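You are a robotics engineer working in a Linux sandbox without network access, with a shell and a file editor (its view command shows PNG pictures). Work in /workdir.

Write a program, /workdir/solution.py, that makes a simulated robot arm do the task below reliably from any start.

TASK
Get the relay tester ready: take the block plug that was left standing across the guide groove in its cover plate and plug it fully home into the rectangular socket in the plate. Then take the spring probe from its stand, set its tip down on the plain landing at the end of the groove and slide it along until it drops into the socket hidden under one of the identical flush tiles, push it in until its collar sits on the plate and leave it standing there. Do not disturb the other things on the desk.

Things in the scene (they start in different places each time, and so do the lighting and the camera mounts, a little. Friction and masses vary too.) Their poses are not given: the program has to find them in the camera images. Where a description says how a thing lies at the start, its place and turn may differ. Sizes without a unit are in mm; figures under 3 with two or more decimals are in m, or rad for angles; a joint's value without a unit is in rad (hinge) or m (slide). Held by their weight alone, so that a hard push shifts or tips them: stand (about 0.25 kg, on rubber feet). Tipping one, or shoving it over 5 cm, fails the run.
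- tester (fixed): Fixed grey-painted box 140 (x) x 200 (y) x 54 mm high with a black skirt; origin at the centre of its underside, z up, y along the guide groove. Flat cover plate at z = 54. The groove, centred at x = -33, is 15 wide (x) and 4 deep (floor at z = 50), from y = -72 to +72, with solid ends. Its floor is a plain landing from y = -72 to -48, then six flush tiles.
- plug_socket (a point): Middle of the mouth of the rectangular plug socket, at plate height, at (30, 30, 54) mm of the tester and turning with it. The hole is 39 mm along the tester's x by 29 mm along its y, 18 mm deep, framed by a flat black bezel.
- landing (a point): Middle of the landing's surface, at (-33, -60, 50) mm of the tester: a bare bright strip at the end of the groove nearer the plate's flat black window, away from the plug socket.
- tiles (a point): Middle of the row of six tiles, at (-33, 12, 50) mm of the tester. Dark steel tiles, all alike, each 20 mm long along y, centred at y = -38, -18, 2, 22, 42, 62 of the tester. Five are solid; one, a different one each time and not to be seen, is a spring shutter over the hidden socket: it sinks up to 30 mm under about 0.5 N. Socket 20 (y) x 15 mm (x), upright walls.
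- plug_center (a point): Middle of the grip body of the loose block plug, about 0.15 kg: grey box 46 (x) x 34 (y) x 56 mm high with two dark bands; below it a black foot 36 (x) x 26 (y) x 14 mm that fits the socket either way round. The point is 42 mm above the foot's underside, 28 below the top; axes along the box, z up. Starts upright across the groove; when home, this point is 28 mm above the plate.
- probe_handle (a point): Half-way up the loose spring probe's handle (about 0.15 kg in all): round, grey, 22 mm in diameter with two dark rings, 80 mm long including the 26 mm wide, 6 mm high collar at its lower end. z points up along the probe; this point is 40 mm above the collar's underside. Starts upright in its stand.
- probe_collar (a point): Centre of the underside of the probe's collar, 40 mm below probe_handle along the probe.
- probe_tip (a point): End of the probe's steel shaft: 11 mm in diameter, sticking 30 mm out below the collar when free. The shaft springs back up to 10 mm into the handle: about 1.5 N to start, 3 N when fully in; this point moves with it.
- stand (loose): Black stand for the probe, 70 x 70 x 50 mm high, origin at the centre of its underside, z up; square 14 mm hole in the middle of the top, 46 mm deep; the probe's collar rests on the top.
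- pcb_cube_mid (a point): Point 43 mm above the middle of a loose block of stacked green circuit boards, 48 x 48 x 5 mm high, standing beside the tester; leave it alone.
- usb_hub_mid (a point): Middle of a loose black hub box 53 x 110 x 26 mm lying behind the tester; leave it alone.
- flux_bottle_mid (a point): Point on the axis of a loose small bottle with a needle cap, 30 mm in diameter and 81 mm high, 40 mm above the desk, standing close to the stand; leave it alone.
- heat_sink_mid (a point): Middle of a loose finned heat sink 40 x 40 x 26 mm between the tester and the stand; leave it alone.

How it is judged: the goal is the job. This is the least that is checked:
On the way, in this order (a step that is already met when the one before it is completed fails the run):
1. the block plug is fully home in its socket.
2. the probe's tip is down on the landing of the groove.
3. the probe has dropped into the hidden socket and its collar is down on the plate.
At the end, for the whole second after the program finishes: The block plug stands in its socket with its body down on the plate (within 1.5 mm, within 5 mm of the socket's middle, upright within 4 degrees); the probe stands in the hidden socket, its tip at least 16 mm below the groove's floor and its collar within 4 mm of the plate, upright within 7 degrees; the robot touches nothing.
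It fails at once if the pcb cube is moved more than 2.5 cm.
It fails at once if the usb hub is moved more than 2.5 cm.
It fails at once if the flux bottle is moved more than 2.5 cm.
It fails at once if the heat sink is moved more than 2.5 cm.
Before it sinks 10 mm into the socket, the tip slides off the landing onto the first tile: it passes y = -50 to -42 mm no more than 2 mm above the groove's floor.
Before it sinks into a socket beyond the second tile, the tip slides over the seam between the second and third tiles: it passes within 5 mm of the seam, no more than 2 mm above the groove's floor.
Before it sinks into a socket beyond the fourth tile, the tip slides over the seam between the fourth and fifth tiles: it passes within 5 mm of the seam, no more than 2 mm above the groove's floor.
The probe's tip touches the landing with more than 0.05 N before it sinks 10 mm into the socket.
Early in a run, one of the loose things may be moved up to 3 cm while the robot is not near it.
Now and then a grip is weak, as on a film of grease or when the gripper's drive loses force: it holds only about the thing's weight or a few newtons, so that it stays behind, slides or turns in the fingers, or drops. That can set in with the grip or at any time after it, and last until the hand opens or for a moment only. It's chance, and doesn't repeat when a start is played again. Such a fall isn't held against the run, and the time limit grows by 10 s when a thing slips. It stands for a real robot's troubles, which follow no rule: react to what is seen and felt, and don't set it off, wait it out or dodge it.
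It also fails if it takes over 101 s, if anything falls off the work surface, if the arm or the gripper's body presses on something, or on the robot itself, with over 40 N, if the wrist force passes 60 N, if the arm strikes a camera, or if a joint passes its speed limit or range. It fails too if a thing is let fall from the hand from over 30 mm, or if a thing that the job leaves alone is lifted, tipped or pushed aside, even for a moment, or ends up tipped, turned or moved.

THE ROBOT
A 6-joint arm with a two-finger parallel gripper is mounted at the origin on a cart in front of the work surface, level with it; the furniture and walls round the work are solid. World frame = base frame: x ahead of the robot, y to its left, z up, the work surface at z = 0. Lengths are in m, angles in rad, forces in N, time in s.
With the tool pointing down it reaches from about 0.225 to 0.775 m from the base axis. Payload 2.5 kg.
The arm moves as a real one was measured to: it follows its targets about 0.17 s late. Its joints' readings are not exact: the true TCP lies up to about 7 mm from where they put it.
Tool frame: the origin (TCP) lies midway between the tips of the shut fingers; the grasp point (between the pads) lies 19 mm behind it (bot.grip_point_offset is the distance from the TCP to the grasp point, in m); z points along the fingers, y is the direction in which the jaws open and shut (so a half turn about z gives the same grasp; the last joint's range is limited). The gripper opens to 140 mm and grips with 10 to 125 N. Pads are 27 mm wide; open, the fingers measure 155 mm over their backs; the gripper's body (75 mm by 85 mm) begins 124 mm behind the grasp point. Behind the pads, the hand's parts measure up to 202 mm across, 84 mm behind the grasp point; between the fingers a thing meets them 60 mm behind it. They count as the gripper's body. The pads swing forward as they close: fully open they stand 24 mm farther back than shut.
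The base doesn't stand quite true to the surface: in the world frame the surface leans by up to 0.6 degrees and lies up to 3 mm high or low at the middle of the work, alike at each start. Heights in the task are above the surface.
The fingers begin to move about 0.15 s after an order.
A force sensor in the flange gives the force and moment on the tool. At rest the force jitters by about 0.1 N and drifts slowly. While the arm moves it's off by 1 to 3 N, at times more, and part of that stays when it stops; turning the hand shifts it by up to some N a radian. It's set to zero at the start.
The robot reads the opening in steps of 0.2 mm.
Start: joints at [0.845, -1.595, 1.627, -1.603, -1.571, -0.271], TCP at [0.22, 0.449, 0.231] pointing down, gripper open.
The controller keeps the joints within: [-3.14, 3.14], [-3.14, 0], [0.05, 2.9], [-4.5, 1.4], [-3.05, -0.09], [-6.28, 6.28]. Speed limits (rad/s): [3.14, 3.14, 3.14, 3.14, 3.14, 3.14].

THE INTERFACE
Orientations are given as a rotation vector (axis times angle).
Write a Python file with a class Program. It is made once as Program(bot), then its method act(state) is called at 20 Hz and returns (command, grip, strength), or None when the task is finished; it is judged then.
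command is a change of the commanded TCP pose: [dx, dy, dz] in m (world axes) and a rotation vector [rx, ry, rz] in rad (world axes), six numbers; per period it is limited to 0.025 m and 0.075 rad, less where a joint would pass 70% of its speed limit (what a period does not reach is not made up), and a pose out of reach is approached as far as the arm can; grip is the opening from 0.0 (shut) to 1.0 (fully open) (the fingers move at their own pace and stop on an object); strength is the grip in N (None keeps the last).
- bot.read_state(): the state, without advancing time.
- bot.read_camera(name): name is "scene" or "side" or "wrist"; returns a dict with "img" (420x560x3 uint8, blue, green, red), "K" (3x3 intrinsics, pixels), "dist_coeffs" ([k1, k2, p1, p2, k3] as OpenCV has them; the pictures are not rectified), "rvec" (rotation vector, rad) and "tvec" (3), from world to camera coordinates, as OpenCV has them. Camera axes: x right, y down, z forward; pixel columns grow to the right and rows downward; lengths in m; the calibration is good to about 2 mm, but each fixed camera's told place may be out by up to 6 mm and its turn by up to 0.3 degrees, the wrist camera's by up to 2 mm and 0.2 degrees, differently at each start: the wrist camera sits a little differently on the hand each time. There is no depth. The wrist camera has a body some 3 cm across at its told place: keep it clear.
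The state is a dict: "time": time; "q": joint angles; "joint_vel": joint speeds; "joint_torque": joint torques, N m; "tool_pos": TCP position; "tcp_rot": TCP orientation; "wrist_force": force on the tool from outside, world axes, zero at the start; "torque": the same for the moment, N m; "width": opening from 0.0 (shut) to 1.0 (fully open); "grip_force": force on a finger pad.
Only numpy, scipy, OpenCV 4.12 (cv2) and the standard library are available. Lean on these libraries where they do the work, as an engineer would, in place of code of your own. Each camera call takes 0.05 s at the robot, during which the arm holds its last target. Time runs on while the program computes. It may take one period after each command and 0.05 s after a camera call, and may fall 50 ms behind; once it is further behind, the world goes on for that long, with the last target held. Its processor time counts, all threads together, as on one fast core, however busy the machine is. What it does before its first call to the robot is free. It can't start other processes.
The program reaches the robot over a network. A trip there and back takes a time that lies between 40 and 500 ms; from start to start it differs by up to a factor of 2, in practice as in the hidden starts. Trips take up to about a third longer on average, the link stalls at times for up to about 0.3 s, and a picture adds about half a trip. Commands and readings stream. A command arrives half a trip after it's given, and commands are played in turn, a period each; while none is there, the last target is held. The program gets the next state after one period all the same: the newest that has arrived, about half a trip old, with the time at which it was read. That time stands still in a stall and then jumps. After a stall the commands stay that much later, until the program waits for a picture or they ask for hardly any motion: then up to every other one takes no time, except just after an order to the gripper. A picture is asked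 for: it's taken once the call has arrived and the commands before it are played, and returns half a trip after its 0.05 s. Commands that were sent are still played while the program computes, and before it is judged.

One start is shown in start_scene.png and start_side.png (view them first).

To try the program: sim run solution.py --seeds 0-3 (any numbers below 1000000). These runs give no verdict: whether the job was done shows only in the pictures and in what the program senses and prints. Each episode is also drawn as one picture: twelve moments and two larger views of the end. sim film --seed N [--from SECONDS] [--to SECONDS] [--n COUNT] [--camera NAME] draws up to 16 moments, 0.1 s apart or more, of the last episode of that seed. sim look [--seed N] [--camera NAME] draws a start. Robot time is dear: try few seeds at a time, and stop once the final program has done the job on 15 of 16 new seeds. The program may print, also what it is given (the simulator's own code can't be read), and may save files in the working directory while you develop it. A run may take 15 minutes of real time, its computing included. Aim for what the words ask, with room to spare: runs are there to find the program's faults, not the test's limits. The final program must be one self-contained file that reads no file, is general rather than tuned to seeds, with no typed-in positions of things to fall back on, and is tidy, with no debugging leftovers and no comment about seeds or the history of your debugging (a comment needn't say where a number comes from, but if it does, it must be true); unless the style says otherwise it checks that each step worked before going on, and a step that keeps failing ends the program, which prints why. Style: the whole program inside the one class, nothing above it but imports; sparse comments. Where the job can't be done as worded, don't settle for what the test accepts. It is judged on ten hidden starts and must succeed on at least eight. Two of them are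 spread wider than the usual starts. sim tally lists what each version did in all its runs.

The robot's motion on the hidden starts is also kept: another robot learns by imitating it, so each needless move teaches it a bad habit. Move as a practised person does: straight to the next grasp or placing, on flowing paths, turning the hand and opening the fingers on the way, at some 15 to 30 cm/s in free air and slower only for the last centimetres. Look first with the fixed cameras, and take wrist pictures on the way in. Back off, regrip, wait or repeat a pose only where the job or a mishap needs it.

View /workdir/start_scene.png

View /workdir/start_side.png

```bash
cd /workdir; ls -la; sim --help; sim run --help; sim look --help; sim film --help; nproc; python3 -c "import cv2,scipy,numpy;print(cv2.__version__,scipy.__version__,numpy.__version__)"
```

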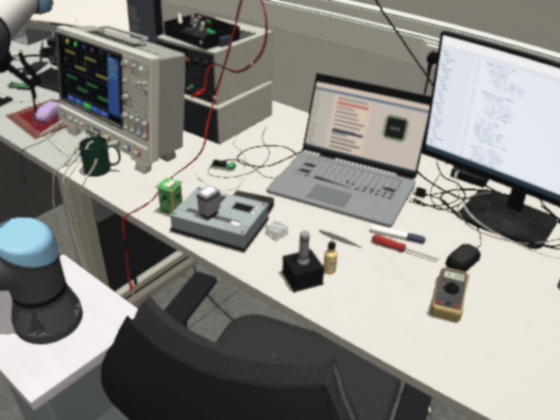

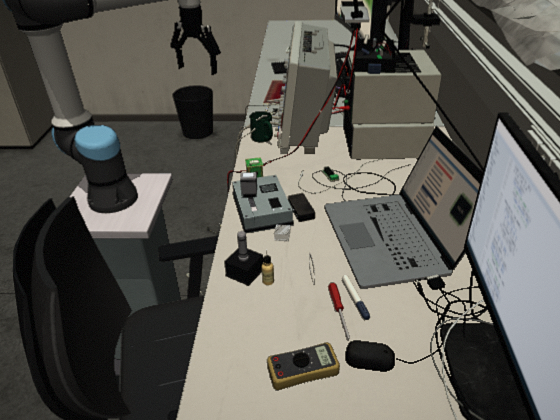

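```text
total 676
drwxr-xr-x  3 agent agent   4096 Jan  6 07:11 .
drwxr-xr-x 23 root  root    4096 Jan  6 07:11 ..
drwxr-xr-x  2 agent agent   4096 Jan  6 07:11 pics
-rw-r--r--  1 agent agent 286895 Jan  1  1970 start_scene.png
-rw-r--r--  1 agent agent 387811 Jan  1  1970 start_side.png
usage: sim [-h] {run,look,film,tally} ...

positional arguments:
  {run,look,film,tally}

options:
  -h, --help            show this help message and exit
usage: sim run [-h] [--seeds SEEDS] [--film] program

positional arguments:
  program

options:
  -h, --help     show this help message and exit
  --seeds SEEDS
  --film
usage: sim look [-h] [--seed SEED] [--camera CAMERA]

options:
  -h, --help       show this help message and exit
  --seed SEED
  --camera CAMERA
usage: sim film [-h] [--seed SEED] [--from START] [--to STOP] [--n N]
                [--camera CAMERA]

options:
  -h, --help       show this help message and exit
  --seed SEED
  --from START
  --to STOP
  --n N
  --camera CAMERA
4
4.12.0 1.16.1 2.3.5
```

```bash
cd /workdir; mkdir -p d; cat > look.py <<'E'
import numpy as np, cv2, pickle, time, os
class Program:
    def __init__(s,bot):
        s.bot=bot; s.n=0
        st=bot.read_state(); print(st, [a for a in dir(bot) if not a.startswith('_')], bot.grip_point_offset)
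        d={'st':st}
        for c in ['scene','side','wrist']:
            d[c]=bot.read_camera(c); print(c,bot.read_state()['time'],{k:v for k,v in d[c].items() if k!='img'})
        n=len([f for f in os.listdir('/workdir/d') if f.startswith('look')])
        pickle.dump(d,open(f'/workdir/d/look{n}_{os.getpid()}.pkl','wb'))
    def act(s,st):
        return None
E
time sim run look.py --seeds 0; ls d pics; sim look --seed 1; sim look --seed 1 --camera wrist; sim tally
```

```text
seed 0: ran (2.56 s)
  peaks (forces smoothed over 0.04 s; joint_speed as a share of its limit): {'wrist_N': 0.03, 'joint_speed': 0.0}
  printed:
    {'time': 0.0, 'q': array([ 0.844692, -1.5945  ,  1.627212, -1.6035  , -1.5708  , -0.27132 ]), 'joint_vel': array([ 0.00079369, -0.00040325, -0.00235948, -0.00031625, -0.00182716,
           -0.00033301]), 'joint_torque': array([ 1.78950787e-01, -2.27428371e+01, -2.36773823e+01, -2.63906460e+00,
            1.38928308e-02,  8.65020657e-03]), 'tool_pos': array([0.21964003, 0.44917991, 0.23119296]), 'tcp_rot': array([ 2.66504768e+00,  1.66345674e+00, -1.09142754e-05]), 'wrist_force': array([0., 0., 0.]), 'torque': array([-5.09248747e-05, -7.16529256e-04,  4.33435999e-04]), 'grip_force': 0.0, 'width': 1.0003499999999999} ['MotionError', 'grip_point_offset', 'read_camera', 'read_state'] 0.0188
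    scene 0.2917 {'K': array([[573.95542001,   0.        , 273.03904873],
           [  0.        , 573.95542001, 201.13743762],
           [  0.        ,   0.        ,   1.        ]]), 'dist_coeffs': array([-0.20221354,  0.        ,  0.        ,  0.        ,  0.        ]), 'rvec': array([ 1.97490388, -0.98253268,  0.49683951]), 'tvec': array([-0.45796085,  0.24162568,  1.15140767])}
    side 0.7167 {'K': array([[480.87108632,   0.        , 285.65956939],
           [  0.        , 480.87108632, 207.72864656],
           [  0.        ,   0.        ,   1.        ]]), 'dist_coeffs': array([-0.00854343,  0.        ,  0.        ,  0.        ,  0.        ]), 'rvec': array([ 2.18372982,  0.02761177, -0.03383608]), 'tvec': array([-0.51645123, -0.03566417,  1.51597749])}
    wrist 1.1333 {'K': array([[309.57058764,   0.        , 285.56347583],
           [  0.        , 309.57058764, 202.16253035],
           [  0.        ,   0.        ,   1.        ]]), 'dist_coeffs': array([0.01970441, 0.        , 0.        , 0.        , 0.        ]), 'rvec': array([-2.81829963,  0.65158142,  0.08383701]), 'tvec': array([-0.00471796,  0.45143774,  0.58821911])}
1 run
d:
look0_860.pkl

pics:
picture: /workdir/pics/look_1.png
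picture: /workdir/pics/look_2.png
version 1, look.py: 1 runs, on seeds 0; peak wrist force 0 N, highest fall 0 mm, largest shift of a thing to be left alone 0 mm
The program as it stands hasn't run.

real	0m5.140s
user	0m0.020s
sys	0m0.004s
```

View /workdir/pics/look_1.png

View /workdir/pics/look_2.png

```bash
cd /workdir; cat > look.py <<'E'
import numpy as np, cv2, pickle, time, os
class Program:
    def __init__(s,bot):
        s.bot=bot; s.n=0
        st=bot.read_state()
        d={'st':st}
        for c in ['scene','side','wrist']:
            d[c]=bot.read_camera(c)
        n=len([f for f in os.listdir('/workdir/d') if f.startswith('look')])
        import hashlib
        print(n,os.getpid(),bot.read_state()['time'])
        pickle.dump(d,open(f'/workdir/d/look{n}_{os.getpid()}.pkl','wb'))
    def act(s,st):
        return None
E
time sim run look.py --seeds 1-11 | grep -v peaks; ls d pics
```

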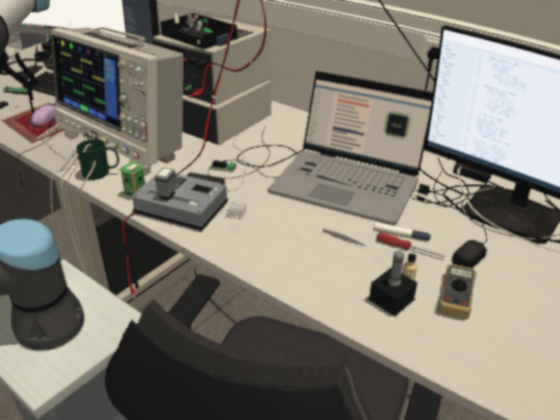

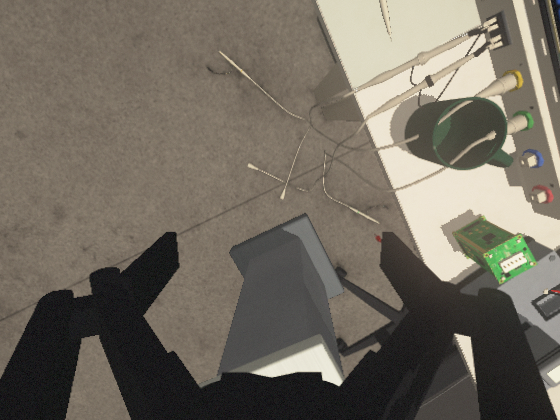

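```text
seed 1: ran (2.63 s)
  printed:
    1 925 1.2
seed 2: ran (2.62 s)
  printed:
    2 922 1.1833
seed 3: ran (2.63 s)
  printed:
    3 924 1.1833
seed 4: ran (2.43 s)
  printed:
    4 926 1.0167
seed 5: ran (2.23 s)
  printed:
    5 955 0.8417
seed 6: ran (2.75 s)
  printed:
    7 958 1.3083
seed 7: ran (2.48 s)
  printed:
    6 960 1.0667
seed 8: ran (2.4 s)
  printed:
    8 964 1.0
seed 9: ran (2.26 s)
  printed:
    11 987 0.8667
seed 10: ran (2.68 s)
  printed:
    9 990 1.2417
seed 11: ran (2.34 s)
  printed:
    10 993 0.9417
11 run
d:
look0_860.pkl
look10_993.pkl
look11_987.pkl
look1_925.pkl
look2_922.pkl
look3_924.pkl
look4_926.pkl
look5_955.pkl
look6_960.pkl
look7_958.pkl
look8_964.pkl
look9_990.pkl

pics:
look_1.png
look_2.png

real	0m11.918s
user	0m0.018s
sys	0m0.008s
```

```bash
cd /workdir; cat > util.py <<'E'
import pickle,glob,numpy as np,cv2
from scipy.spatial.transform import Rotation as Rot
np.set_printoptions(precision=4,suppress=True,linewidth=160)
def look(n): return pickle.load(open(glob.glob(f'd/look{n}_*')[0],'rb'))
def grid(ims,c):
    ims=list(ims)
    while len(ims)%c: ims.append(np.zeros_like(ims[0]))
    return np.vstack([np.hstack(ims[i:i+c]) for i in range(0,len(ims),c)])
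def proj(cam,P): return cv2.projectPoints(np.asarray(P,float).reshape(-1,3),cam['rvec'],cam['tvec'],cam['K'],cam['dist_coeffs'])[0].reshape(-1,2)
def ortho(cam,z,x0=.25,x1=.75,y0=-.55,y1=.45,r=.001):
    X,Y=np.meshgrid(np.arange(x1,x0,-r),np.arange(y1,y0,-r),indexing='ij')
    uv=proj(cam,np.stack([X,Y,X*0+z],-1)).reshape(*X.shape,2).astype(np.float32)
    return cv2.remap(cam['img'],uv[...,0],uv[...,1],cv2.INTER_CUBIC)
E
cat > t.py <<'E'
from util import *
L=[look(i) for i in range(12)]
for d in L:
    s=''
    for c in ['scene','side','wrist']:
        R=Rot.from_rotvec(d[c]['rvec']); p=-R.inv().apply(d[c]['tvec'])
        if c=='wrist':
            T=Rot.from_rotvec(d['st']['tcp_rot']); s+=str(T.inv().apply(p-d['st']['tool_pos']))+str((T.inv()*R.inv()).as_rotvec())
        else: s+=str(p)
    print(s,d['st']['tool_pos'],d['wrist']['K'][0])
cv2.imwrite('a.png',grid([cv2.resize(d['scene']['img'][130:340,100:480],None,fx=1.6,fy=1.6,interpolation=cv2.INTER_CUBIC) for d in L],3))
cv2.imwrite('b.png',grid([cv2.resize(d['side']['img'][120:370,170:360],None,fx=2.2,fy=2.2,interpolation=cv2.INTER_CUBIC) for d in L],4))
E
python3 t.py
```

View /workdir/a.png

View /workdir/b.png

```text
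[-0.3581 -0.8784  0.8331][ 0.5691 -1.2426  0.8356][ 0.0849  0.0047 -0.2245][-0.1994 -0.1999  1.5612] [0.2196 0.4492 0.2312] [309.5706   0.     285.5635]
[-0.3419 -0.86    0.8357][ 0.5865 -1.2375  0.8589][ 0.0849  0.0047 -0.2245][-0.1995 -0.2     1.5612] [0.2196 0.4492 0.2312] [309.5706   0.     285.5635]
[-0.3628 -0.8787  0.8416][ 0.5916 -1.2426  0.854 ][ 0.0849  0.0047 -0.2245][-0.1994 -0.1999  1.5612] [0.2196 0.4492 0.2312] [309.5706   0.     285.5635]
[-0.3533 -0.867   0.8459][ 0.5686 -1.2451  0.8506][ 0.0849  0.0047 -0.2245][-0.1995 -0.1999  1.5612] [0.2196 0.4492 0.2312] [309.5706   0.     285.5635]
[-0.3468 -0.8561  0.8574][ 0.5755 -1.2362  0.8594][ 0.0849  0.0047 -0.2245][-0.1994 -0.1999  1.5612] [0.2196 0.4492 0.2312] [309.5706   0.     285.5635]
[-0.3512 -0.8507  0.8342][ 0.5975 -1.2478  0.8449][ 0.0849  0.0047 -0.2245][-0.1995 -0.1999  1.5612] [0.2196 0.4492 0.2312] [309.5706   0.     285.5635]
[-0.372  -0.8718  0.8299][ 0.5709 -1.2617  0.83  ][ 0.0849  0.0047 -0.2245][-0.1995 -0.1999  1.5612] [0.2196 0.4492 0.2312] [309.5706   0.     285.5635]
[-0.3405 -0.8504  0.8584][ 0.5718 -1.2476  0.8599][ 0.0849  0.0047 -0.2245][-0.1994 -0.2     1.5611] [0.2196 0.4492 0.2312] [309.5706   0.     285.5635]
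[-0.3731 -0.8589  0.8531][ 0.5975 -1.2344  0.8527][ 0.0849  0.0047 -0.2245][-0.1995 -0.1999  1.5612] [0.2196 0.4492 0.2312] [309.5706   0.     285.5635]
[-0.3713 -0.8573  0.8318][ 0.5837 -1.2224  0.8355][ 0.0849  0.0047 -0.2245][-0.1994 -0.1999  1.5612] [0.2196 0.4492 0.2312] [309.5706   0.     285.5635]
[-0.3709 -0.8546  0.8538][ 0.5743 -1.2453  0.8407][ 0.0849  0.0047 -0.2245][-0.1995 -0.2     1.5612] [0.2196 0.4492 0.2312] [309.5706   0.     285.5635]
[-0.3616 -0.8462  0.8335][ 0.5878 -1.2623  0.8427][ 0.0849  0.0047 -0.2245][-0.1994 -0.1999  1.5612] [0.2196 0.4492 0.2312] [309.5706   0.     285.5635]
```

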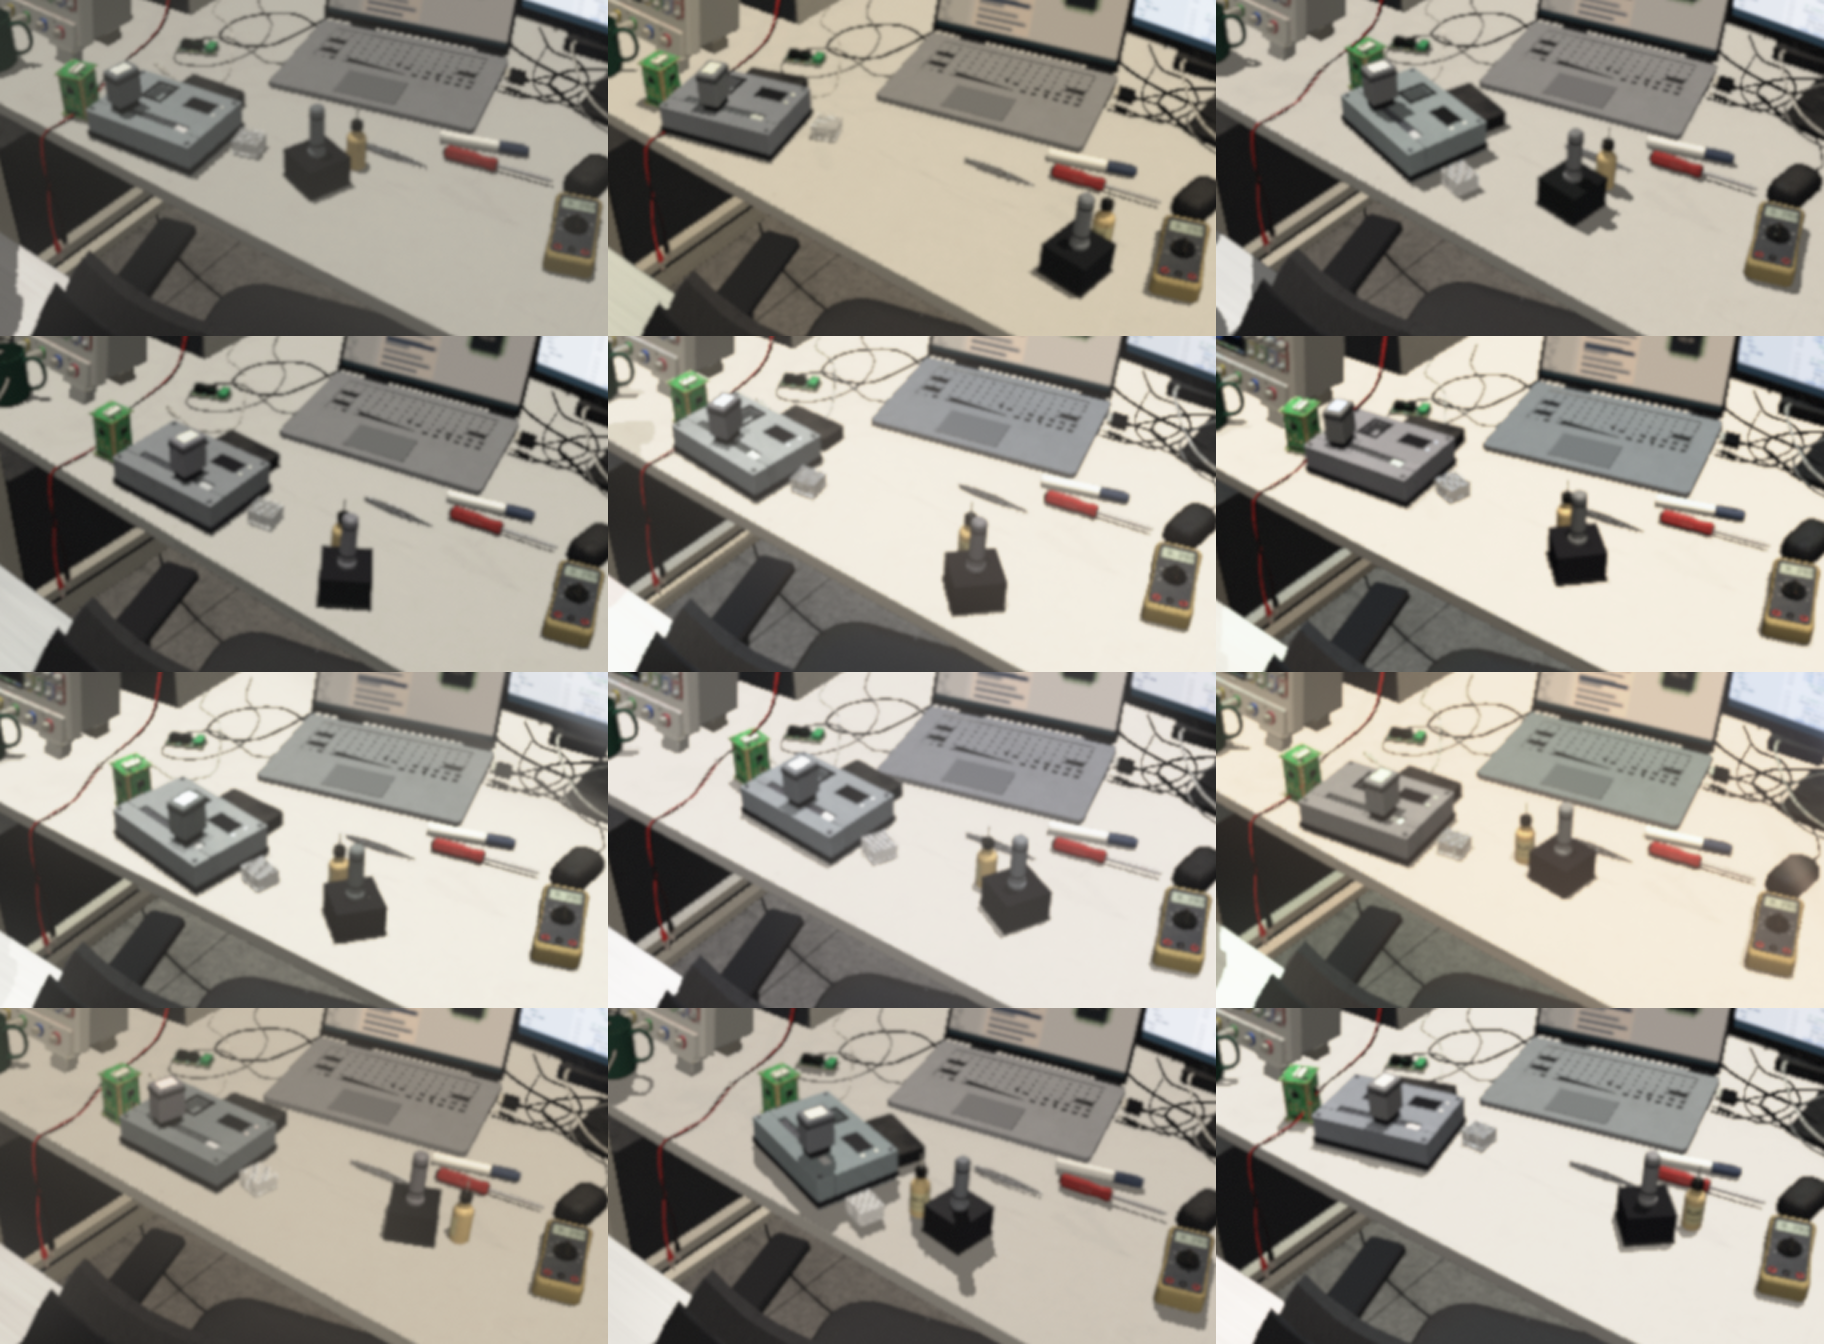

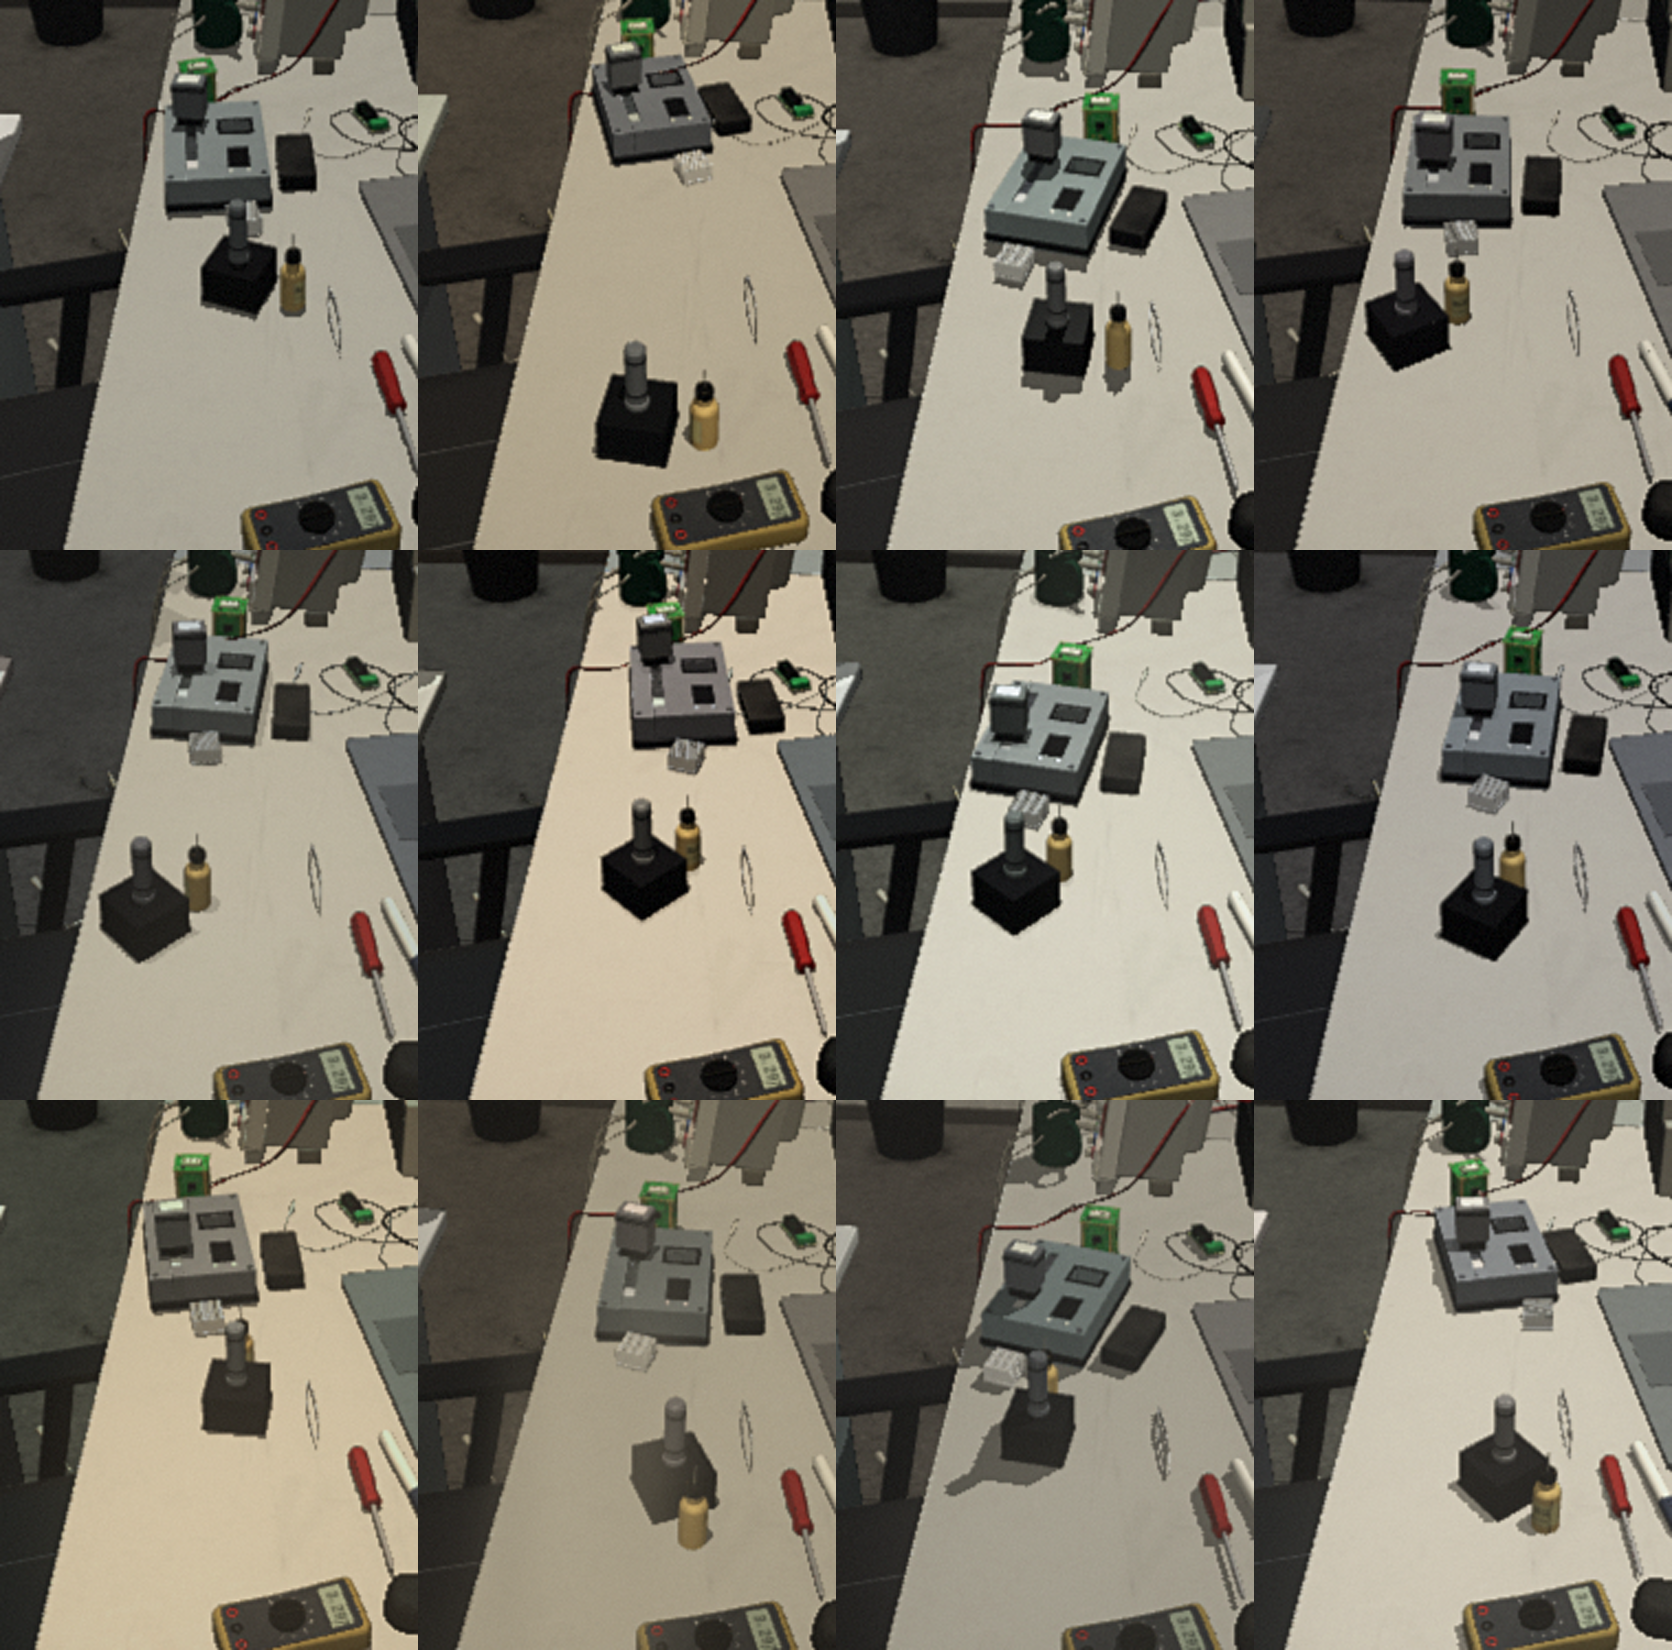

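```bash
cd /workdir; cat > t.py <<'E'
from util import *
ims=[]
for i in [0,1,2]:
    d=look(i)
    for c in ['scene','side']:
        o=ortho(d[c],.054,.3,.75)
        for k in range(0,1000,100): cv2.putText(o,'%.2f'%(.45-k/1000),(k,12),0,.4,(0,0,255)); cv2.line(o,(k,0),(k,20),(0,0,255))
        for k in range(50,450,100): cv2.putText(o,'%.2f'%(.75-k/1000),(0,k),0,.4,(0,0,255)); cv2.line(o,(0,k),(20,k),(0,0,255))
        ims.append(o)
cv2.imwrite('a.png',grid(ims,2))
E
python3 t.py
```

View /workdir/a.png

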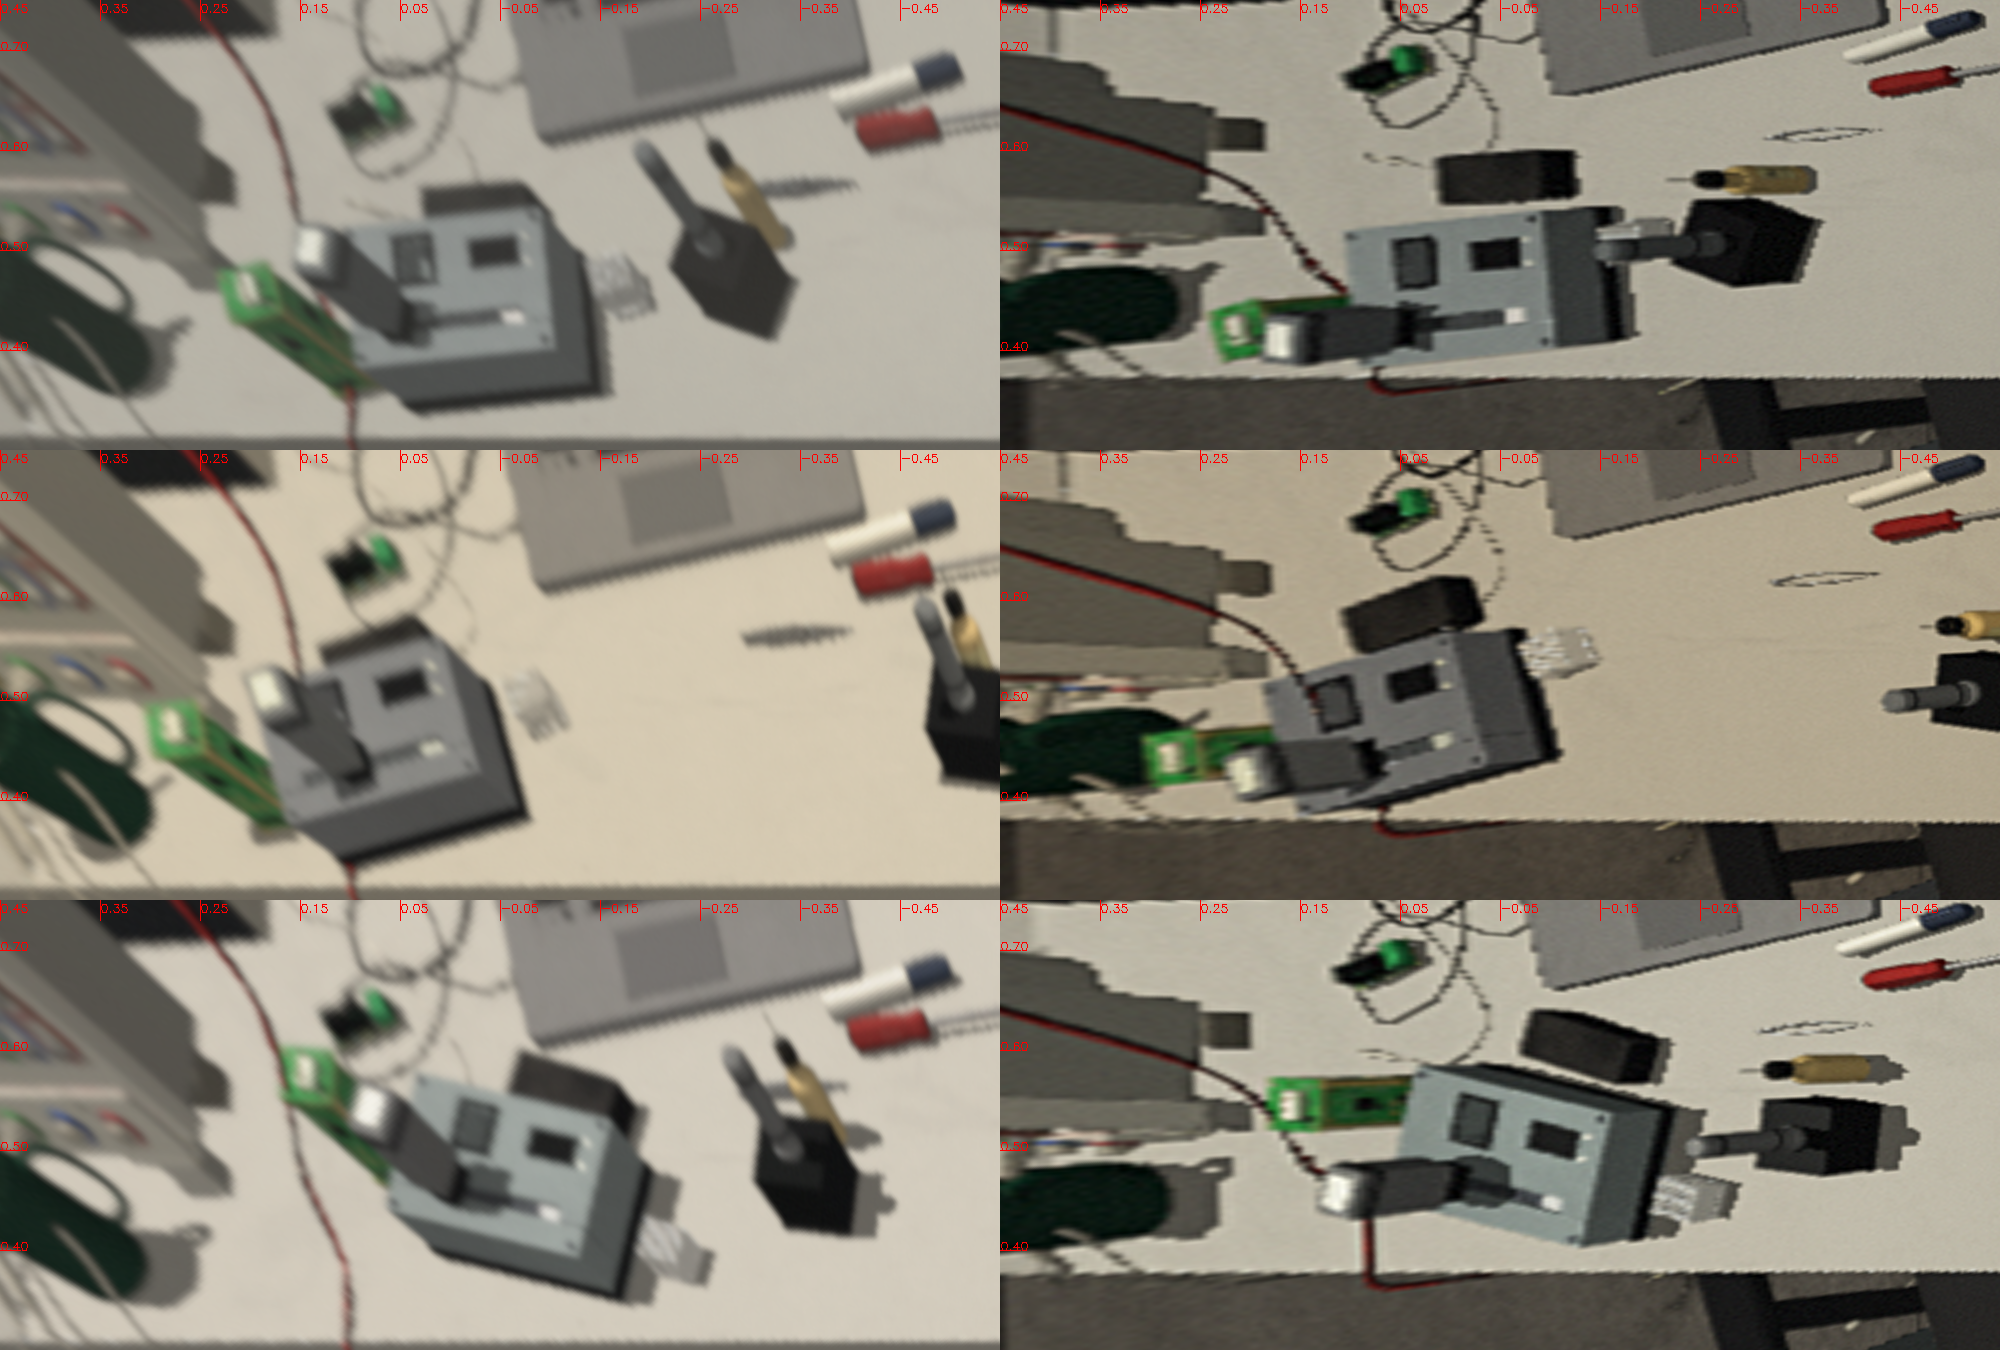

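```bash
cd /workdir; cat > fly.py <<'E'
import numpy as np, cv2, pickle, os
from scipy.spatial.transform import Rotation as Rot
class Program:
    def __init__(s,bot):
        s.bot=bot; st=bot.read_state(); s.p=st['tool_pos'].copy(); s.R=Rot.from_rotvec(st['tcp_rot']); s.g=1.
        s.log=[]; s.pics=[]; s.gen=s.run()
    def act(s,st):
        s.st=st; s.log.append((st,s.p.copy()))
        c=next(s.gen,None)
        if c is None:
            pickle.dump((s.log,s.pics),open(f'/workdir/d/fly_{os.getpid()}.pkl','wb')); print(os.getpid())
        return c
    def move(s,p,yaw,T):
        R1=Rot.from_euler('z',yaw,degrees=True)*Rot.from_euler('x',np.pi)
        d=np.r_[np.array(p)-s.p,(R1*s.R.inv()).as_rotvec()]
        u=np.linspace(0,1,int(T*20)+1); u=u**3*(10-15*u+6*u*u)
        for k in np.diff(u):
            s.p=s.p+d[:3]*k; yield d*k,s.g,40
        s.R=R1
    def wait(s,T):
        for _ in range(int(T*20)): yield np.zeros(6),s.g,40
    def pic(s,c='wrist'): s.pics.append((c,s.bot.read_camera(c),s.bot.read_state()))
    def run(s):
        s.pic('scene'); s.pic('side'); s.g=.45
        yield from s.move([.42,.03,.19],0,2.5); s.pic()
        yield from s.wait(.5); s.pic()
        yield from s.move([.42,.03,.15],0,1); yield from s.wait(.4); s.pic()
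        s.g=.24
        yield from s.wait(1); s.pic()
        yield from s.move([.42,.07,.15],0,4); yield from s.wait(1)
        yield from s.move([.42,.05,.15],0,.7); yield from s.wait(1)
        s.g=.4
        yield from s.move([.48,-.25,.18],0,2); yield from s.wait(.4); s.pic()
        s.g=.0
        yield from s.wait(1); s.pic()
E
sim run fly.py --seeds 0,2; cat > t.py <<'E'
from util import *
import matplotlib
E
python3 t.py; ls d
```

```text
seed 0: ran (20.22 s)
  peaks (forces smoothed over 0.04 s; joint_speed as a share of its limit): {'wrist_N': 0.82, 'joint_speed': 0.29}
  printed:
    1092
seed 2: ran (20.4 s)
  peaks (forces smoothed over 0.04 s; joint_speed as a share of its limit): {'wrist_N': 0.59, 'joint_speed': 0.29}
  printed:
    1093
seed 0 drawn, picture: /workdir/pics/film_14_0.png
seed 2 drawn, picture: /workdir/pics/film_14_2.png
2 run
fly_1092.pkl
fly_1093.pkl
look0_860.pkl
look10_993.pkl
look11_987.pkl
look1_925.pkl
look2_922.pkl
look3_924.pkl
look4_926.pkl
look5_955.pkl
look6_960.pkl
look7_958.pkl
look8_964.pkl
look9_990.pkl
Traceback (most recent call last):
  File "/workdir/t.py", line 2, in <module>
    import matplotlib
ModuleNotFoundError: No module named 'matplotlib'
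```

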